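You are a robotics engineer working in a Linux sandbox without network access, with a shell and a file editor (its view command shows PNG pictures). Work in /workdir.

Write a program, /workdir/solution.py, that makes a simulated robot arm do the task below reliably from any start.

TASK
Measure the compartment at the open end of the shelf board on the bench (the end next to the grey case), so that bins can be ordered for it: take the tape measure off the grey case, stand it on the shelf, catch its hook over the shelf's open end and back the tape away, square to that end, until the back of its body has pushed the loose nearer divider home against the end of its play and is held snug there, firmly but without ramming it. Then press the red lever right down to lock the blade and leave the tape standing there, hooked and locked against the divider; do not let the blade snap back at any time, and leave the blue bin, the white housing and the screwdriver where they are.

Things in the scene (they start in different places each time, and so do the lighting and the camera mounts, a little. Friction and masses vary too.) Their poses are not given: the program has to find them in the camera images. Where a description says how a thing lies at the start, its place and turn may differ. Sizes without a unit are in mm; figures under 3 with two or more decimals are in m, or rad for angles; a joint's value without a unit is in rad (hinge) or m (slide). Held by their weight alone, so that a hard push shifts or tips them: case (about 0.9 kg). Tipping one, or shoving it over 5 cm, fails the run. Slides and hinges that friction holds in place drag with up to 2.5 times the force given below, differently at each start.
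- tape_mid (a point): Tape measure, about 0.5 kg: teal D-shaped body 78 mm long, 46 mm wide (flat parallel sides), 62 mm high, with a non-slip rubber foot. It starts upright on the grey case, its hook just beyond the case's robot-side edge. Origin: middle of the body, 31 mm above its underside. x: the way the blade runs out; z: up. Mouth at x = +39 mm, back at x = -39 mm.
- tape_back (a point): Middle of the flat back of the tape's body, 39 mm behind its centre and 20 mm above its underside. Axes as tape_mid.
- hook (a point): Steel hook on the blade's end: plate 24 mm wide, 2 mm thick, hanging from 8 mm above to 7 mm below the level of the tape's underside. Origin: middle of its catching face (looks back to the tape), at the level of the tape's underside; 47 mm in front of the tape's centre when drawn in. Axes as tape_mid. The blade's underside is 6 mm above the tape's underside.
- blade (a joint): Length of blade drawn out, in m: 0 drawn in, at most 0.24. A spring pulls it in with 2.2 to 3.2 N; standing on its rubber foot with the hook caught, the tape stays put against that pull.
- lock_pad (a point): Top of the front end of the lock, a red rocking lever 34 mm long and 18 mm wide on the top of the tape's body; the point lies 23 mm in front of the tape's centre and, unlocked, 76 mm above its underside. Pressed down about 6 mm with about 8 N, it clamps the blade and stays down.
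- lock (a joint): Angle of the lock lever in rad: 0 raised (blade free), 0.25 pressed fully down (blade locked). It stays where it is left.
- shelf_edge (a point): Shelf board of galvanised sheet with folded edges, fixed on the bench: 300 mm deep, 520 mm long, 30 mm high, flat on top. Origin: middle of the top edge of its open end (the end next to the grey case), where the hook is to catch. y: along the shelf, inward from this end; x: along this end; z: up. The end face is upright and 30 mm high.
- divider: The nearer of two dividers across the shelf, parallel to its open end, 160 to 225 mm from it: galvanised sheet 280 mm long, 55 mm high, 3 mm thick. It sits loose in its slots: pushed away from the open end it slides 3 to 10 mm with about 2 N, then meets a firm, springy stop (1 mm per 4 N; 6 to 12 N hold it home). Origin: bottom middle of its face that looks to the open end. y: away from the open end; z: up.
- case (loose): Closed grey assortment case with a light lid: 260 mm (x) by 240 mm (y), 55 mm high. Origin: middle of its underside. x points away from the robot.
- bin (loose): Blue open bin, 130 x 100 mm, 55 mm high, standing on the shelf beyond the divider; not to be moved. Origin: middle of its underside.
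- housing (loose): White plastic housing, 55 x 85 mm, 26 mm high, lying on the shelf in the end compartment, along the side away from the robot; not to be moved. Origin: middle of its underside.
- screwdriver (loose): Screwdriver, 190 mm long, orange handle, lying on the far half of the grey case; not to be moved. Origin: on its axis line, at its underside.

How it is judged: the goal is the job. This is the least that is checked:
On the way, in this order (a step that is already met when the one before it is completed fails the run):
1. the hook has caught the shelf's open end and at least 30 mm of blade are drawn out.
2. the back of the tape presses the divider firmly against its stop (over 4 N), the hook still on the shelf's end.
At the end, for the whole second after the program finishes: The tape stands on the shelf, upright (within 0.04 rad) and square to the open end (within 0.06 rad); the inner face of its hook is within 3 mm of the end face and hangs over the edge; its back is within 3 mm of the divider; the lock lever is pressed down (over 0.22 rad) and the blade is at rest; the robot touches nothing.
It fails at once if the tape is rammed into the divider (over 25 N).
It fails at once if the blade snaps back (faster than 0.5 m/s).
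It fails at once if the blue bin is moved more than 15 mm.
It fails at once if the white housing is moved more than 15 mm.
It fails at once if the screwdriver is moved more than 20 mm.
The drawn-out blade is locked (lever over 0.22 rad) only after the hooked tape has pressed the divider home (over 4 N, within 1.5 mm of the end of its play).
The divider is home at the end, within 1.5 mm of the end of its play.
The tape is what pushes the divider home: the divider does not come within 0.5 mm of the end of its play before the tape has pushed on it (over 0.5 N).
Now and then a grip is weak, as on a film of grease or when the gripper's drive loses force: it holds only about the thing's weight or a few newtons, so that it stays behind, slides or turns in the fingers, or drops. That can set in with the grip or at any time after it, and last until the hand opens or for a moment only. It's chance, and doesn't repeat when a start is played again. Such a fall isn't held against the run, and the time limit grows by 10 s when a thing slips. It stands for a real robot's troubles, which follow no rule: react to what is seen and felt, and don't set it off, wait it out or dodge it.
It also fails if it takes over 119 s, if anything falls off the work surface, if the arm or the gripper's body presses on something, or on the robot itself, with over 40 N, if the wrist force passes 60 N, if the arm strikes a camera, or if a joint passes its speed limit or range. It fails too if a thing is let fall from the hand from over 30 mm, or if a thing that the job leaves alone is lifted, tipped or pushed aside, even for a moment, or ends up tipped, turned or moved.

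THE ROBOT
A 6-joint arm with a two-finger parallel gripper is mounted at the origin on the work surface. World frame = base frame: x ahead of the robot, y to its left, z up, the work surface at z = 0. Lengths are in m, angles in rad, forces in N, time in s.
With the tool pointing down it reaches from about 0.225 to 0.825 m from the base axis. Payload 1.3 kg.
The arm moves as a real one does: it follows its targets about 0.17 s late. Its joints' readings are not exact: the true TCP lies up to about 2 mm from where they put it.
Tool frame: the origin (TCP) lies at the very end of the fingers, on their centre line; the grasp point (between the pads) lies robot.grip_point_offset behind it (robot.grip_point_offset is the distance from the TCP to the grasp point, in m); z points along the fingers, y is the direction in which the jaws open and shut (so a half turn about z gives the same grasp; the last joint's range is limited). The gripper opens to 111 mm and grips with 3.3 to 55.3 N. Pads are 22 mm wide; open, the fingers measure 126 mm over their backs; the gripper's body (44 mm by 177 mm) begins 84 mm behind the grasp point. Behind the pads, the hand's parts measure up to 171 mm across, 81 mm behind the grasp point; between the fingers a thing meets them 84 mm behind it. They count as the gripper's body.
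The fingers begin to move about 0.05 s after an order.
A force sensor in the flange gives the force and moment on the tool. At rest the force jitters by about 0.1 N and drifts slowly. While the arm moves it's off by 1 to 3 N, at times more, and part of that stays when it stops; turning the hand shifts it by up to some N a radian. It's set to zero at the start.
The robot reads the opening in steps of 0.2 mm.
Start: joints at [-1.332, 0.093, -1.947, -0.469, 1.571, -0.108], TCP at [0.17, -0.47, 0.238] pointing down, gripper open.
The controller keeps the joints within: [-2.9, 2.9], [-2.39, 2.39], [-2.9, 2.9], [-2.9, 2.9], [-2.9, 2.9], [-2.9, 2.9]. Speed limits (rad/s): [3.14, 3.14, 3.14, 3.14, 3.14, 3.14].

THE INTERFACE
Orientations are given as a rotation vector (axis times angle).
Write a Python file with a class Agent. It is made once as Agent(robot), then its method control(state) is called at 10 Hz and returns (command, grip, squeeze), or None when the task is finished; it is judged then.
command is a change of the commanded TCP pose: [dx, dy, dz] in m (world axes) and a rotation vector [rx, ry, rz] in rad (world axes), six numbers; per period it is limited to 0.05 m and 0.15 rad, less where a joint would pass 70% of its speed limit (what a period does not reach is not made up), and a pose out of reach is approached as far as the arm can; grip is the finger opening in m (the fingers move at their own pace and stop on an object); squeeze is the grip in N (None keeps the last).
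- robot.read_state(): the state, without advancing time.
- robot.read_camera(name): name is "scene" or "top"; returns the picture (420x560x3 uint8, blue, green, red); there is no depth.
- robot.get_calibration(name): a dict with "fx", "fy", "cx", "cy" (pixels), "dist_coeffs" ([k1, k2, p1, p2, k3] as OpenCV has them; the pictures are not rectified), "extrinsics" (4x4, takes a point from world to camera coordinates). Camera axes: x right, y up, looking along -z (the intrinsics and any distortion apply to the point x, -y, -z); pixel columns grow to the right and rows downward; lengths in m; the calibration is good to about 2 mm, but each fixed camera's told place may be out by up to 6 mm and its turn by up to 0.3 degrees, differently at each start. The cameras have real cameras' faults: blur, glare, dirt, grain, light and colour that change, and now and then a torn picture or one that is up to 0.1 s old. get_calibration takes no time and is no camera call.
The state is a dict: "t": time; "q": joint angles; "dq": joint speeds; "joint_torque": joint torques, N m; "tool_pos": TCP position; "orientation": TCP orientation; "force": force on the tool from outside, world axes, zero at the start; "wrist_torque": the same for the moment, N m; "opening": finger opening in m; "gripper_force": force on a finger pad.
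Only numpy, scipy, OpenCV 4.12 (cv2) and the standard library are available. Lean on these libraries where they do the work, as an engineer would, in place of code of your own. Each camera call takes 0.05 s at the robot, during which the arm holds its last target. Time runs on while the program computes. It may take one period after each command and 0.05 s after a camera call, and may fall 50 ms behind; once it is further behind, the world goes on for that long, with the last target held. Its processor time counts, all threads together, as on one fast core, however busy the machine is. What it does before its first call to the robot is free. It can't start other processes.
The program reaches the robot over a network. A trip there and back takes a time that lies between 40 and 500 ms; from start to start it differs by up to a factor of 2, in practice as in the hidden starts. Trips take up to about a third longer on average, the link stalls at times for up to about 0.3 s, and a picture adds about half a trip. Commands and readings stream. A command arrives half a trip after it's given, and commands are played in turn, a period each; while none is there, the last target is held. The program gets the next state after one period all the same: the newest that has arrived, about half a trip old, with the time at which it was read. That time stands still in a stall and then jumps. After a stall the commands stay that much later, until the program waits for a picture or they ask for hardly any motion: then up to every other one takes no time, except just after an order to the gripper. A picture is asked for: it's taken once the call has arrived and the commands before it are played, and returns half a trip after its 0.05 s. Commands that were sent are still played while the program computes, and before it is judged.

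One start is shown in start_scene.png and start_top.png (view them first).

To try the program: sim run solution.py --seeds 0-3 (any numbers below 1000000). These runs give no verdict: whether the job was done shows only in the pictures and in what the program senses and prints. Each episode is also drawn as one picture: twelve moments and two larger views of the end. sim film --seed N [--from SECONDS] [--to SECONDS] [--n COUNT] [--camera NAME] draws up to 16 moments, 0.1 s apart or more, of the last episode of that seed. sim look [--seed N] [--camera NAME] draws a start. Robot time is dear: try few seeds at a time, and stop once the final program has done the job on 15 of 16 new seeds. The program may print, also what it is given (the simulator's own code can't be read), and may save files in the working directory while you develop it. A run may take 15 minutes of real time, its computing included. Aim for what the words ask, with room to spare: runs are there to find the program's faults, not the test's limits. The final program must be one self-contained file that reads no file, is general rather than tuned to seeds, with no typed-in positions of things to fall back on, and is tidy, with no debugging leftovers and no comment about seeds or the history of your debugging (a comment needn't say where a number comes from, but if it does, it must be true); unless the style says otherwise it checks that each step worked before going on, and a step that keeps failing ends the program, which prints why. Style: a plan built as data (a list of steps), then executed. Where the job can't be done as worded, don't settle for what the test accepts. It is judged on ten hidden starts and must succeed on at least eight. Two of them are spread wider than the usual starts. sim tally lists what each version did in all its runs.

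View /workdir/start_scene.png

View /workdir/start_top.png

```bash
cd /workdir; ls -la; sim --help; sim run --help; sim film --help; sim look --help; nproc; python3 -c "import cv2,scipy,numpy;print(cv2.__version__,scipy.__version__,numpy.__version__)"
```

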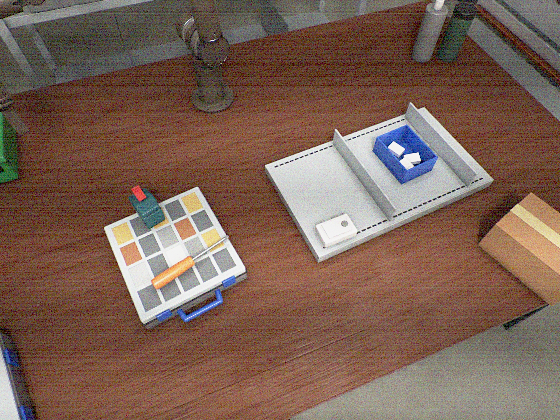

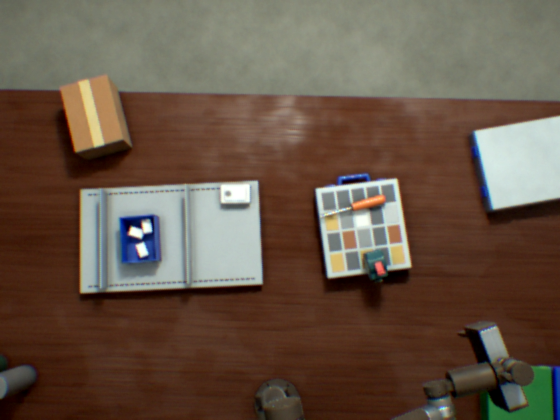

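```text
total 840
drwxr-xr-x  3 agent agent   4096 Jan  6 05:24 .
drwxr-xr-x 23 root  root    4096 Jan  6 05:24 ..
drwxr-xr-x  2 agent agent   4096 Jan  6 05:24 pics
-rw-r--r--  1 agent agent 576214 Jan  1  1970 start_scene.png
-rw-r--r--  1 agent agent 266895 Jan  1  1970 start_top.png
usage: sim [-h] {run,look,film,tally} ...

positional arguments:
  {run,look,film,tally}

options:
  -h, --help            show this help message and exit
usage: sim run [-h] [--seeds SEEDS] [--film] program

positional arguments:
  program

options:
  -h, --help     show this help message and exit
  --seeds SEEDS
  --film
usage: sim film [-h] [--seed SEED] [--from START] [--to STOP] [--n N]
                [--camera CAMERA]

options:
  -h, --help       show this help message and exit
  --seed SEED
  --from START
  --to STOP
  --n N
  --camera CAMERA
usage: sim look [-h] [--seed SEED] [--camera CAMERA]

options:
  -h, --help       show this help message and exit
  --seed SEED
  --camera CAMERA
4
4.12.0 1.16.1 2.3.5
```

```bash
cd /workdir; mkdir -p data; ls pics; sim look --seed 1; sim look --seed 2 --camera top; ls pics; sim tally
cat > grab.py <<'E'
import numpy as np, pickle, time, os
class Agent:
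    def __init__(s, robot):
        s.r=robot
        print([a for a in dir(robot) if not a.startswith('_')], robot.grip_point_offset)
    def control(s, st):
        d={'cal':{n:s.r.get_calibration(n) for n in('scene','top')},'st':st,'img':{'scene':[],'top':[]},'t':[]}
        for i in range(4):
            for n in('scene','top'):
                d['img'][n].append(s.r.read_camera(n)); d['t'].append(s.r.read_state()['t'])
        k=len(os.listdir('data'))
        pickle.dump(d,open('data/g%03d.pkl'%k,'wb'))
        print(k,d['t'])
        if k==0: print(d['cal'],st)
        return None
E
sim run grab.py --seeds 0-1
```

```text
picture: /workdir/pics/look_1.png
picture: /workdir/pics/look_2.png
look_1.png
look_2.png
no runs yet
seed 0: ran (5.24 s)
  peaks (forces smoothed over 0.04 s; joint_speed as a share of its limit): {'wrist_N': 0.04, 'joint_speed': 0.0}
  printed:
    ['IKError', 'get_calibration', 'grip_point_offset', 'read_camera', 'read_state'] 0.0115
    1 [0.3417, 0.8667, 1.3167, 1.8333, 2.2417, 2.7833, 3.3083, 3.8]
seed 1: ran (6.76 s)
  peaks (forces smoothed over 0.04 s; joint_speed as a share of its limit): {'wrist_N': 0.04, 'joint_speed': 0.0}
  printed:
    ['IKError', 'get_calibration', 'grip_point_offset', 'read_camera', 'read_state'] 0.0115
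    0 [0.4667, 1.2083, 1.9, 2.5917, 3.2417, 3.9, 4.5833, 5.2583]
    {'scene': {'fx': 403.15333333333336, 'fy': 403.27583333333337, 'cx': 281.72249999999997, 'cy': 209.98416666666665, 'dist_coeffs': array([0., 0., 0., 0., 0.]), 'extrinsics': array([[ 0.40248607,  0.91540183,  0.00666724, -0.2399221 ],
           [-0.77078   ,  0.33495119,  0.54194639,  0.34850455],
           [ 0.49386552, -0.22326484,  0.84038661, -1.24925246],
           [ 0.        ,  0.        ,  0.        ,  1.        ]])}, 'top': {'fx': 536.5733333333334, 'fy': 536.445, 'cx': 274.6116666666667, 'cy': 212.055, 'dist_coeffs': array([0., 0., 0., 0., 0.]), 'extrinsics': array([[-0.01993126, -0.99978891, -0.00498877,  0.03212946],
           [ 0.9865319 , -0.02047673,  0.16228217, -0.54464708],
           [-0.16235007, -0.00168709,  0.98673178, -1.49283545],
           [ 0.        ,  0.        ,  0.        ,  1.        ]])}} {'t': 0.0, 'q': array([-1.3321552 ,  0.09282971, -1.95408726, -0.45952596,  1.568613  ,
           -0.10760412]), 'dq': array([-0.00113534, -0.0004845 , -0.00137589, -0.00131424,  0.00064402,
            0.00102909]), 'joint_torque': array([ 1.06685185e-02, -1.63799081e+01,  7.98451993e+00, -1.58612651e+00,
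            1.01289349e-02,  9.51936881e-03]), 'tool_pos': array([ 0.16807839, -0.46578663,  0.23382305]), 'orientation': array([-2.56324258,  1.80015975,  0.0217956 ]), 'force': array([0., 0., 0.]), 'wrist_torque': array([0.00509929, 0.00339933, 0.00192147]), 'gripper_force': 0.0, 'opening': 0.111054}
2 run
```

View /workdir/pics/look_1.png

View /workdir/pics/look_2.png

```bash
cd /workdir; ls pics; python3 -c "
import cv2
for f in ['pics/look_1.png','start_top.png']: print(cv2.imread(f).shape)"; for s in 2 3 4 5 6 7 8 9; do sim look --seed $s; done
```

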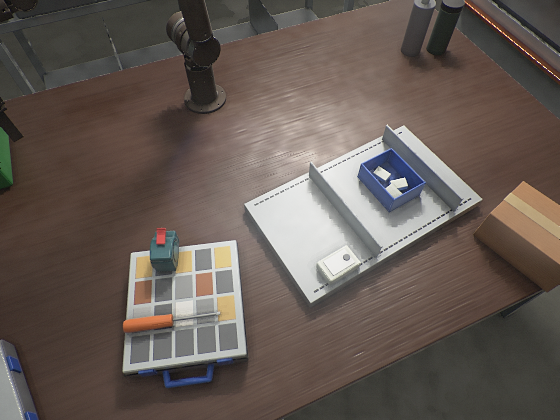

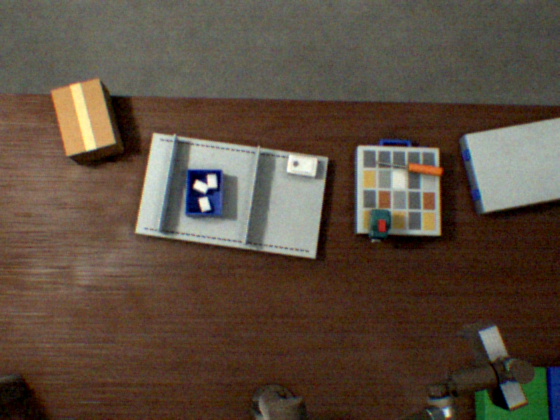

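```text
look_1.png
look_2.png
(420, 560, 3)
(420, 560, 3)
picture: /workdir/pics/look_3.png
picture: /workdir/pics/look_4.png
picture: /workdir/pics/look_5.png
picture: /workdir/pics/look_6.png
picture: /workdir/pics/look_7.png
picture: /workdir/pics/look_8.png
picture: /workdir/pics/look_9.png
picture: /workdir/pics/look_10.png
```

```bash
cd /workdir; sed -i 's/range(4)/range(3)/; /if k==0/d; /dir(robot)/d' grab.py; sed -i "s/k=len(os.listdir('data'))/k=int(d['cal']['top']['fx']*1000+d['cal']['top']['cx']*77)%1000000/; s/g%03d/g%06d/" grab.py; sim run grab.py --seeds 2-13 | grep -v peaks; ls data; sim tally
```

```text
seed 2: ran (4.26 s)
  printed:
    557718 [0.3083, 0.7833, 1.2583, 1.8, 2.2917, 2.8]
seed 3: ran (5.04 s)
  printed:
    557718 [0.4583, 1.0667, 1.6333, 2.3333, 2.9333, 3.55]
seed 4: ran (3.88 s)
  printed:
    557718 [0.2833, 0.7917, 1.2083, 1.6417, 1.9917, 2.475]
seed 5: ran (5.73 s)
  printed:
    557718 [0.55, 1.2917, 1.9833, 2.75, 3.4333, 4.1333]
seed 6: ran (3.99 s)
  printed:
    557718 [0.2667, 0.7417, 1.2917, 1.6917, 2.1583, 2.525]
seed 7: ran (5.2 s)
  printed:
    557718 [0.5333, 1.1083, 1.8417, 2.4333, 3.075, 3.7333]
seed 8: ran (4.18 s)
  printed:
    557718 [0.35, 0.8333, 1.35, 1.7917, 2.2, 2.75]
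seed 9: ran (4.03 s)
  printed:
    557718 [0.3417, 0.7833, 1.225, 1.625, 2.1667, 2.6083]
seed 10: ran (5.5 s)
  printed:
    557718 [0.45, 1.2333, 1.925, 2.5583, 3.2583, 4.0]
seed 11: ran (4.68 s)
  printed:
    557718 [0.35, 0.95, 1.5, 2.075, 2.6917, 3.225]
seed 12: ran (4.45 s)
  printed:
    557718 [0.3333, 0.7333, 1.3417, 1.9, 2.45, 3.0]
seed 13: ran (4.76 s)
  printed:
    557718 [0.4, 0.9333, 1.475, 2.0417, 2.7167, 3.2917]
12 run
g000.pkl
g001.pkl
g557718.pkl
version 1, grab.py: 2 runs, on seeds 0-1; peak wrist force 0 N, highest fall 0 mm, largest shift of a thing to be left alone 0 mm
version 2, grab.py: 12 runs, on seeds 2-13; peak wrist force 0 N, highest fall 0 mm, largest shift of a thing to be left alone 0 mm
The program as it stands hasn't run.
```

```bash
cd /workdir; mv data/g557718.pkl data/g013.pkl; mv data/g000.pkl data/t; mv data/g001.pkl data/g000.pkl; mv data/t data/g001.pkl
sed -i "s/k=int(.*/k=int(abs(d['cal']['top']['extrinsics'][0,3])*1e9)%1000000/" grab.py; sim run grab.py --seeds 2-9 | grep -v peaks; ls data
cat > view.py <<'E'
import pickle,glob,cv2,numpy as np
fs=sorted(glob.glob('data/g*.pkl'))
for n in('scene','top'):
    ims=[]
    for f in fs:
        d=pickle.load(open(f,'rb')); im=d['img'][n][0].copy(); cv2.putText(im,f,(5,15),0,.5,(0,255,255)); ims.append(im)
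        E=d['cal'][n]['extrinsics']; print(n,f,np.round(-E[:3,:3].T@E[:3,3],3),d['cal'][n]['dist_coeffs'])
    while len(ims)%3: ims.append(ims[0]*0)
    cv2.imwrite('v_%s.png'%n,np.vstack([np.hstack(ims[i:i+3]) for i in range(0,len(ims),3)]))
E
python3 view.py
```

```text
seed 2: ran (4.26 s)
  printed:
    255621 [0.3083, 0.7833, 1.2583, 1.8, 2.2917, 2.8]
seed 3: ran (5.04 s)
  printed:
    703645 [0.4583, 1.0667, 1.6333, 2.3333, 2.9333, 3.55]
seed 4: ran (3.88 s)
  printed:
    901191 [0.2833, 0.7917, 1.2083, 1.6417, 1.9917, 2.475]
seed 5: ran (5.73 s)
  printed:
    664702 [0.55, 1.2917, 1.9833, 2.75, 3.4333, 4.1333]
seed 6: ran (3.99 s)
  printed:
    806272 [0.2667, 0.7417, 1.2917, 1.6917, 2.1583, 2.525]
seed 7: ran (5.2 s)
  printed:
    303324 [0.5333, 1.1083, 1.8417, 2.4333, 3.075, 3.7333]
seed 8: ran (4.18 s)
  printed:
    476283 [0.35, 0.8333, 1.35, 1.7917, 2.2, 2.75]
seed 9: ran (4.03 s)
  printed:
    475792 [0.3417, 0.7833, 1.225, 1.625, 2.1667, 2.6083]
8 run
g000.pkl
g001.pkl
g013.pkl
g255621.pkl
g303324.pkl
g475792.pkl
g476283.pkl
g664702.pkl
g703645.pkl
g806272.pkl
g901191.pkl
scene data/g000.pkl [ 0.979 -0.155  0.901] [0. 0. 0. 0. 0.]
scene data/g001.pkl [ 0.982 -0.176  0.863] [0. 0. 0. 0. 0.]
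scene data/g013.pkl [ 1.004 -0.153  0.89 ] [0. 0. 0. 0. 0.]
scene data/g255621.pkl [ 0.999 -0.148  0.887] [0. 0. 0. 0. 0.]
scene data/g303324.pkl [ 0.974 -0.172  0.862] [0. 0. 0. 0. 0.]
scene data/g475792.pkl [ 0.987 -0.148  0.874] [0. 0. 0. 0. 0.]
scene data/g476283.pkl [ 1.013 -0.155  0.862] [0. 0. 0. 0. 0.]
scene data/g664702.pkl [ 0.986 -0.167  0.887] [0. 0. 0. 0. 0.]
scene data/g703645.pkl [ 0.998 -0.164  0.888] [0. 0. 0. 0. 0.]
scene data/g806272.pkl [ 0.981 -0.16   0.893] [0. 0. 0. 0. 0.]
scene data/g901191.pkl [ 0.995 -0.139  0.888] [0. 0. 0. 0. 0.]
top data/g000.pkl [0.313 0.008 1.541] [0. 0. 0. 0. 0.]
top data/g001.pkl [0.296 0.018 1.562] [0. 0. 0. 0. 0.]
top data/g013.pkl [0.33  0.016 1.568] [0. 0. 0. 0. 0.]
top data/g255621.pkl [0.307 0.035 1.567] [0. 0. 0. 0. 0.]
top data/g303324.pkl [0.292 0.009 1.546] [0. 0. 0. 0. 0.]
top data/g475792.pkl [0.306 0.018 1.566] [0. 0. 0. 0. 0.]
top data/g476283.pkl [0.328 0.027 1.557] [0. 0. 0. 0. 0.]
top data/g664702.pkl [0.306 0.03  1.553] [0. 0. 0. 0. 0.]
top data/g703645.pkl [0.32  0.019 1.568] [0. 0. 0. 0. 0.]
top data/g806272.pkl [0.333 0.004 1.555] [0. 0. 0. 0. 0.]
top data/g901191.pkl [0.297 0.005 1.565] [0. 0. 0. 0. 0.]
```

```bash
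cd /workdir/data; i=2; for k in 255621 703645 901191 664702 806272 303324 476283 475792; do mv g$k.pkl g00$i.pkl; i=$((i+1)); done; cd ..; python3 view.py >/dev/null
```

View /workdir/v_scene.png

View /workdir/v_top.png

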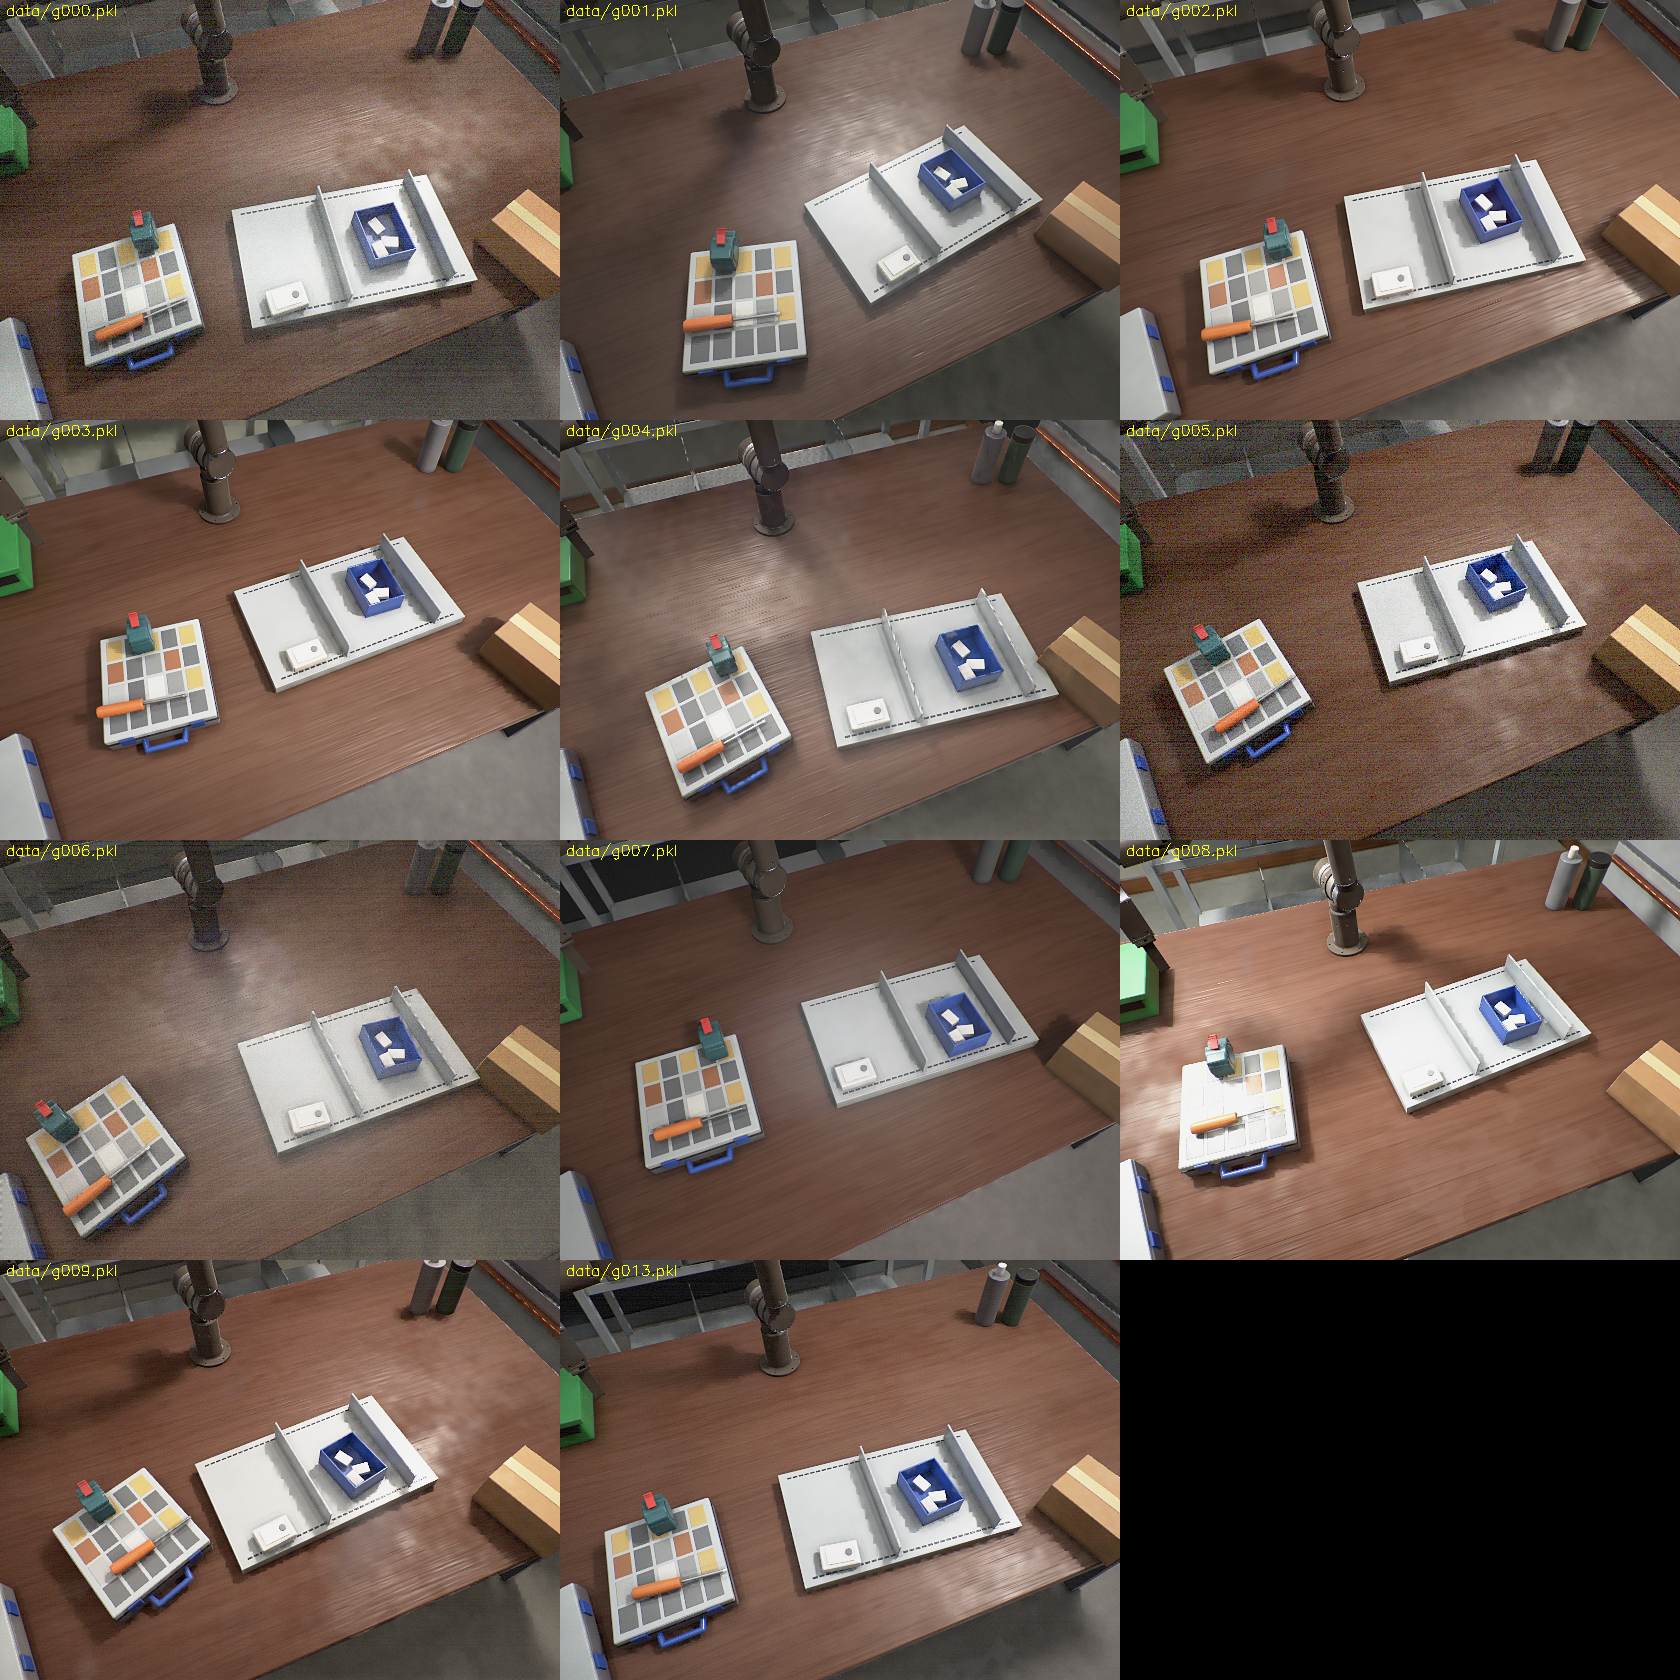

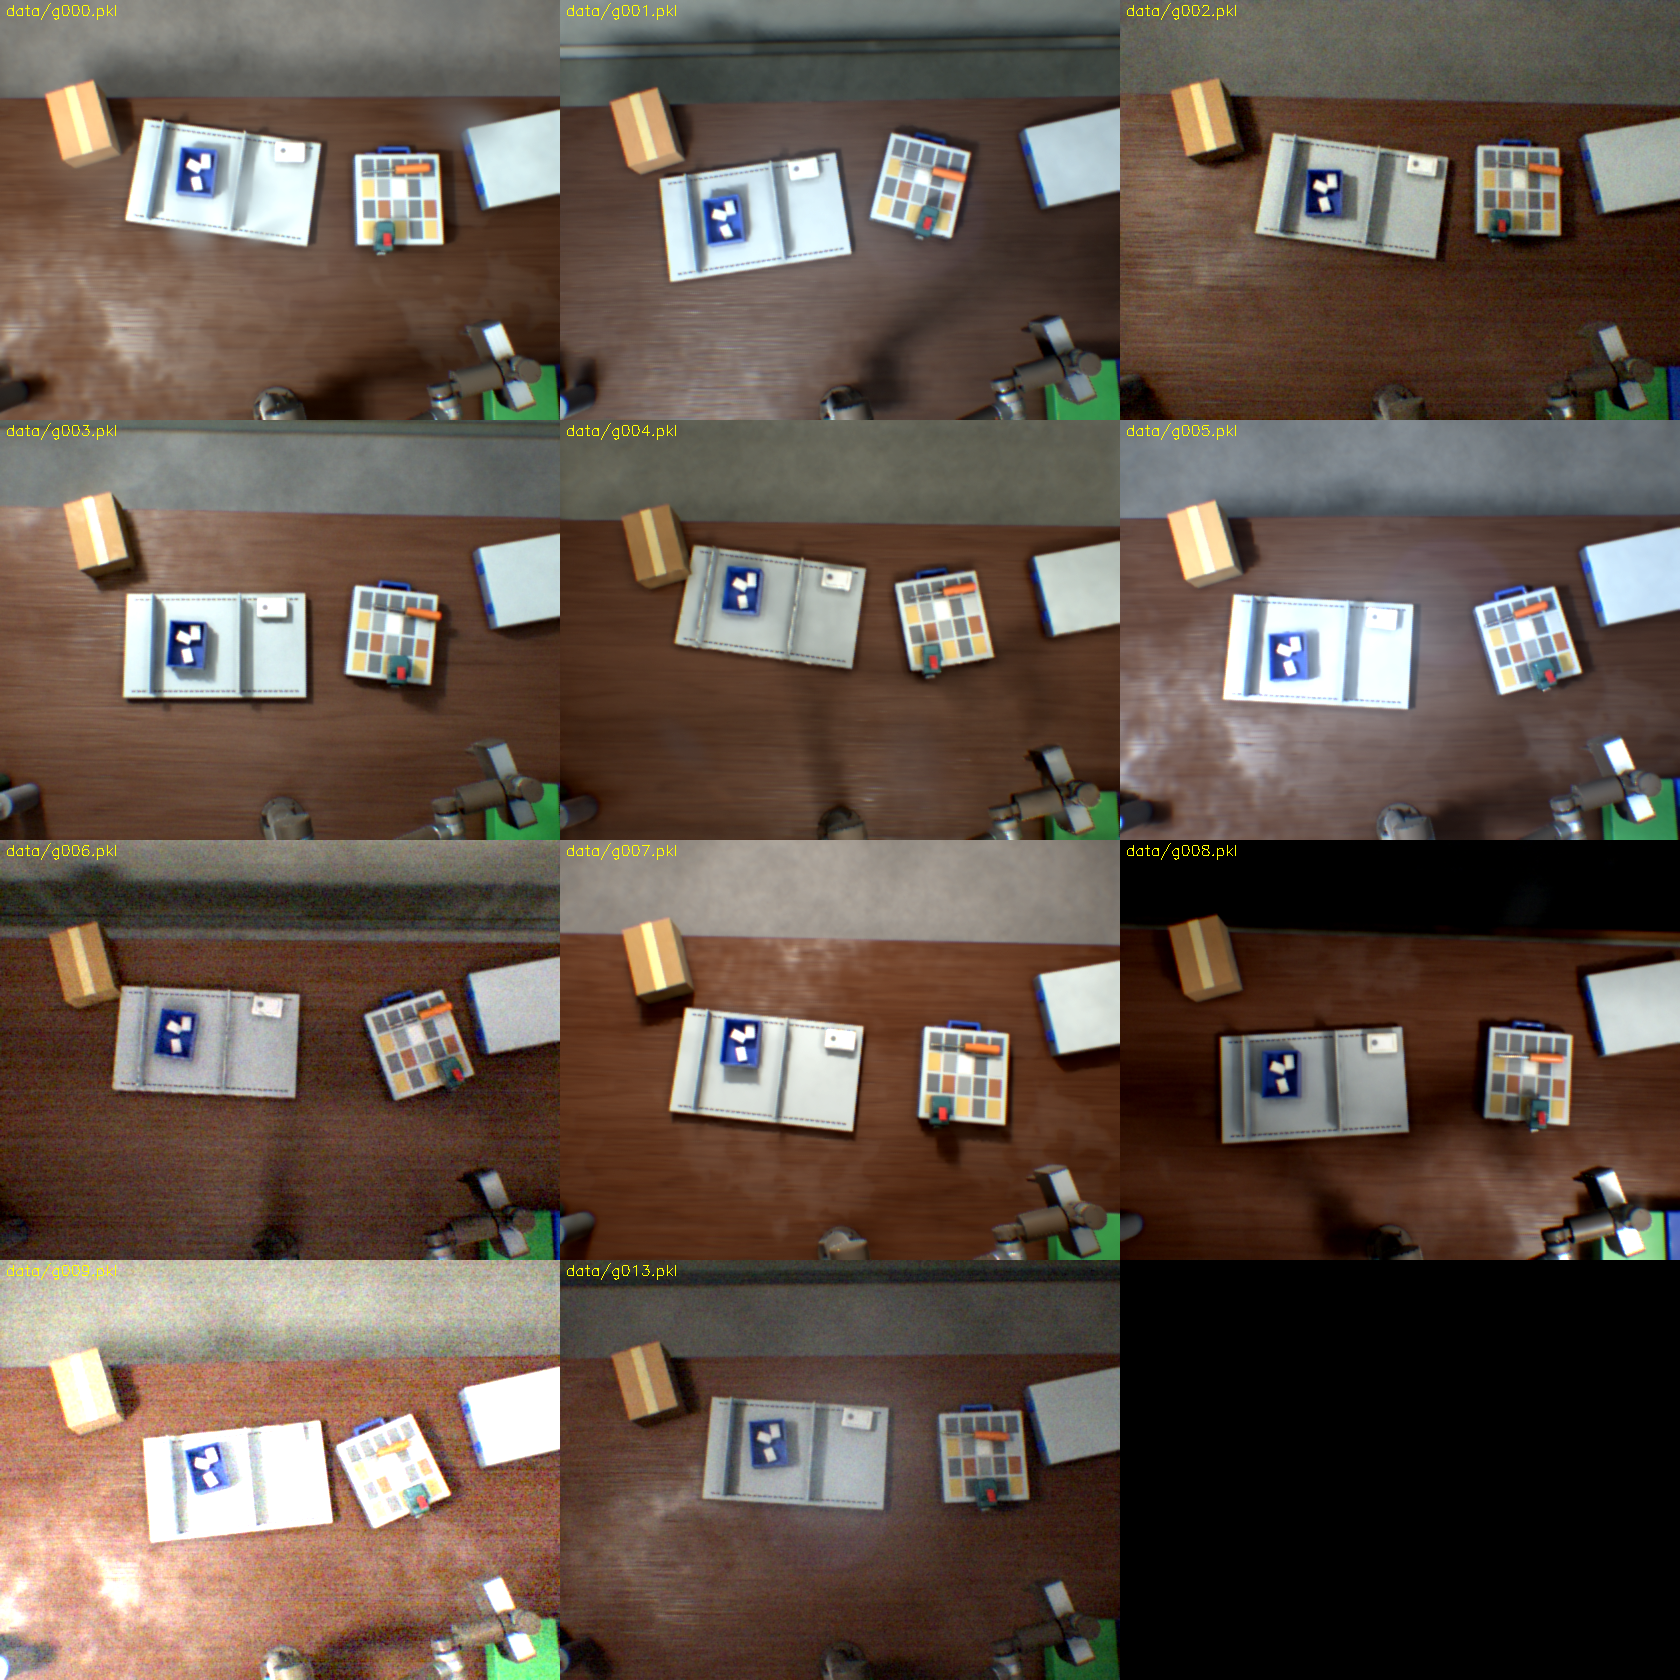

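```bash
cd /workdir; cat > view2.py <<'E'
import pickle,glob,cv2,numpy as np
fs=sorted(glob.glob('data/g*.pkl'))
P={'scene':[(144,232),(165,250),(158,240),(140,215),(161,237),(92,225),(57,280),(154,200),(100,217),(96,240),(99,253)],'top':[(384,237),(369,222),(380,225),(399,250),(372,240),(425,253),(454,232),(380,270),(420,272),(417,240),(427,234)]}
rows=[]
for n in P:
    ims=[]
    for f,(x,y) in zip(fs,P[n]):
        d=pickle.load(open(f,'rb')); im=np.mean(d['img'][n],0).astype(np.uint8)
        ims.append(cv2.resize(im[y-33:y+33,x-28:x+28],None,fx=6,fy=6,interpolation=cv2.INTER_CUBIC))
    ims.append(ims[0]*0)
    rows+=[np.hstack(ims[:6]),np.hstack(ims[6:])]
cv2.imwrite('v.png',np.vstack(rows))
E
python3 view2.py
```

View /workdir/v.png

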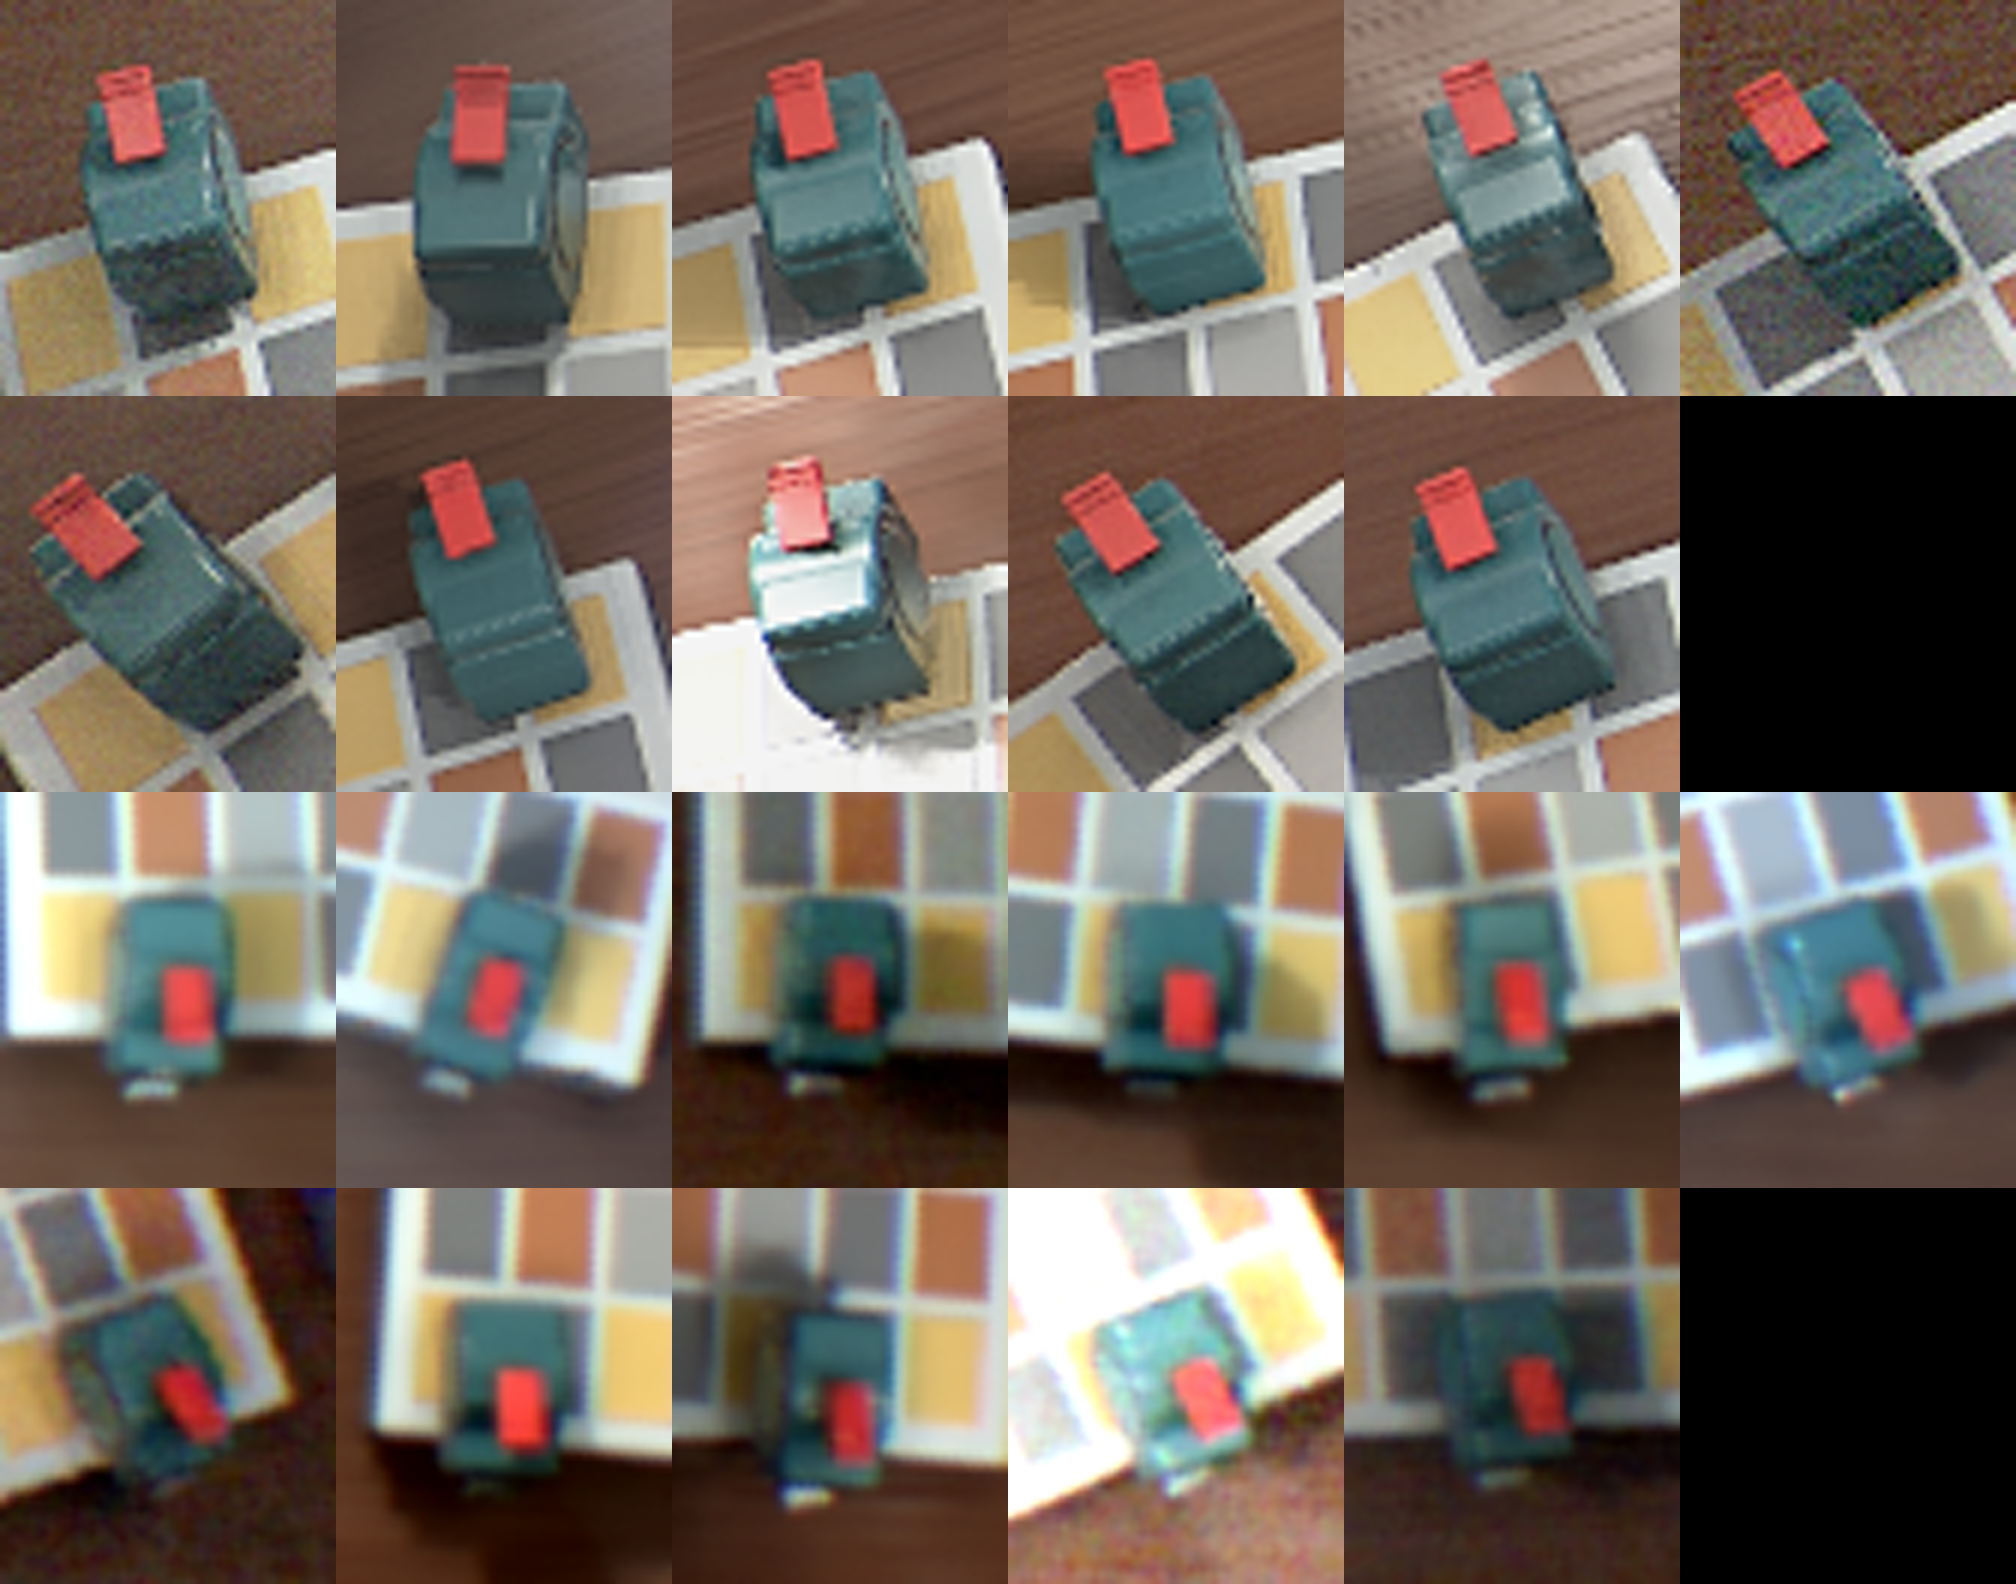

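```bash
cd /workdir; cat > vis.py <<'E'
import numpy as np, cv2
from scipy.optimize import least_squares
from scipy.spatial.transform import Rotation
from scipy.ndimage import gaussian_filter1d

SHELF_DEPTH, SHELF_LENGTH, SHELF_TOP = 0.300, 0.520, 0.030
DIVIDER_LENGTH, DIVIDER_HEIGHT, DIVIDER_RANGE = 0.280, 0.055, (0.150, 0.235)

def rot_z(a):
    return Rotation.from_rotvec([0, 0, a]).as_matrix()

class Camera:
    def __init__(self, cal):
        self.K = np.array([[cal['fx'], 0, cal['cx']], [0, cal['fy'], cal['cy']], [0, 0, 1.0]])
        self.dist = np.asarray(cal['dist_coeffs'], float)
        E = np.asarray(cal['extrinsics'], float)
        self.R = np.diag([1.0, -1, -1]) @ E[:3, :3]
        self.centre = -E[:3, :3].T @ E[:3, 3]
    def project(self, pts):
        p = (np.asarray(pts) - self.centre) @ self.R.T
        return p[..., :2] / p[..., 2:] * np.diag(self.K)[:2] + self.K[:2, 2]
    def on_plane(self, uv, z):
        d = self.R.T @ np.linalg.solve(self.K, [uv[0], uv[1], 1.0])
        return self.centre + d * (z - self.centre[2]) / d[2]
    def sample(self, img, pts):
        uv = self.project(pts).astype(np.float32)
        return cv2.remap(img, uv[..., 0], uv[..., 1], cv2.INTER_LINEAR, borderMode=cv2.BORDER_REPLICATE)

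def grid(xs, ys, z):
    return np.stack(np.broadcast_arrays(xs[:, None], ys[None, :], z), -1)

def shelf_coarse(cams, imgs):
    """Centre and turn of the bright rectangle of the shelf's size."""
    px = 0.005
    ax = np.arange(-150, 151) * px
    mid = np.array([0.5, 0, 0])
    view = sum(c.sample(np.log(cv2.GaussianBlur(imgs[n][..., 0], (0, 0), 1.0) + 15), grid(ax, ax, SHELF_TOP) + mid) for n, c in cams.items())
    a, b = round(SHELF_DEPTH / 2 / px), round(SHELF_LENGTH / 2 / px)
    best = (-np.inf,)
    for yaw in np.arange(-np.pi / 2, np.pi / 2, 0.035):
        v = cv2.warpAffine(view, cv2.getRotationMatrix2D((150, 150), -np.degrees(yaw), 1), view.shape, borderMode=cv2.BORDER_REPLICATE)
        gx = np.clip(np.roll(v, -2, 0) - np.roll(v, 2, 0), -1, 1)
        gy = np.clip(np.roll(v, -2, 1) - np.roll(v, 2, 1), -1, 1)
        gx, gy = cv2.blur(gx, (2 * b + 1, 3)), cv2.blur(gy, (3, 2 * a + 1))
        sides = np.array([np.roll(gx, a, 0), -np.roll(gx, -a, 0), np.roll(gy, b, 1), -np.roll(gy, -b, 1)])
        score = sides.mean(0) + sides.min(0)
        i, j = np.unravel_index(score.argmax(), score.shape)
        if score[i, j] > best[0]:
            best = (score[i, j], mid + rot_z(yaw) @ [ax[i], ax[j], 0], yaw)
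    return best

def colour_maps(img):
    b, g, r = cv2.split(img)
    red = np.maximum(r - g - np.maximum(g - b, 0), 0)
    teal = np.maximum(np.minimum(g, b) - r - 0.5 * np.abs(g - b), 0) / (np.maximum(g, b) + 20)
    return red, teal
E
cat > t1.py <<'E'
import pickle,glob,time
from vis import *
fs=sorted(glob.glob('data/g*.pkl'));out=[];cm=[]
for f in fs:
    d=pickle.load(open(f,'rb')); cams={n:Camera(d['cal'][n]) for n in d['cal']}
    imgs={n:np.median(d['img'][n],0).astype(np.float32) for n in cams}
    t=time.time(); s,c,yaw=shelf_coarse(cams,imgs); print(f,s,c,yaw,time.time()-t)
    G=grid(np.arange(-.2,.2,.002),np.arange(-.3,.3,.002),.03)@rot_z(yaw).T+c
    out.append(np.hstack([cams[n].sample(imgs[n],G) for n in cams]))
    r=[]
    for n in cams:
        red,teal=colour_maps(imgs[n]); r.append(cv2.resize(np.dstack([teal*500,teal*500,red*1.5]),None,fx=.6,fy=.6,interpolation=cv2.INTER_AREA))
    cm.append(np.hstack(r))
for o,nm in((out,'v.png'),(cm,'v2.png')):
    o.append(o[0]*0)
    cv2.imwrite(nm,np.vstack([np.hstack(o[i:i+3]) for i in range(0,12,3)]).clip(0,255).astype(np.uint8))
E
python3 t1.py
```

View /workdir/v.png

View /workdir/v2.png

```text
data/g000.pkl 1.9464996 [0.63695578 0.15286633 0.        ] -0.13579632679489984 0.17519521713256836
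data/g001.pkl 1.8599756 [0.54468059 0.24900531 0.        ] 0.14420367320509953 0.1396322250366211
data/g002.pkl 1.9365608 [0.60363079 0.13023309 0.        ] -0.10079632679489992 0.15389537811279297
data/g003.pkl 1.9499574 [0.49196531 0.20484249 0.        ] 0.039203673205099765 0.1620931625366211
data/g004.pkl 1.9762862 [0.63021663 0.21434465 0.        ] -0.13579632679489984 0.2088615894317627
data/g005.pkl 1.9409177 [0.48951884 0.22116769 0.        ] -0.0657963267949 0.19291043281555176
data/g006.pkl 1.9762257 [0.58612036 0.19744185 0.        ] -0.030796326794900075 0.1440742015838623
data/g007.pkl 1.9386233 [0.49949721 0.2205102  0.        ] -0.0657963267949 0.1451873779296875
data/g008.pkl 1.9904912 [0.45303137 0.22714301 0.        ] 0.07420367320509969 0.18343019485473633
data/g009.pkl 1.8542757 [0.53099366 0.1226352  0.        ] 0.07420367320509969 0.2073521614074707
data/g013.pkl 1.896029 [0.59868135 0.12879049 0.        ] -0.0657963267949 0.13721060752868652
```

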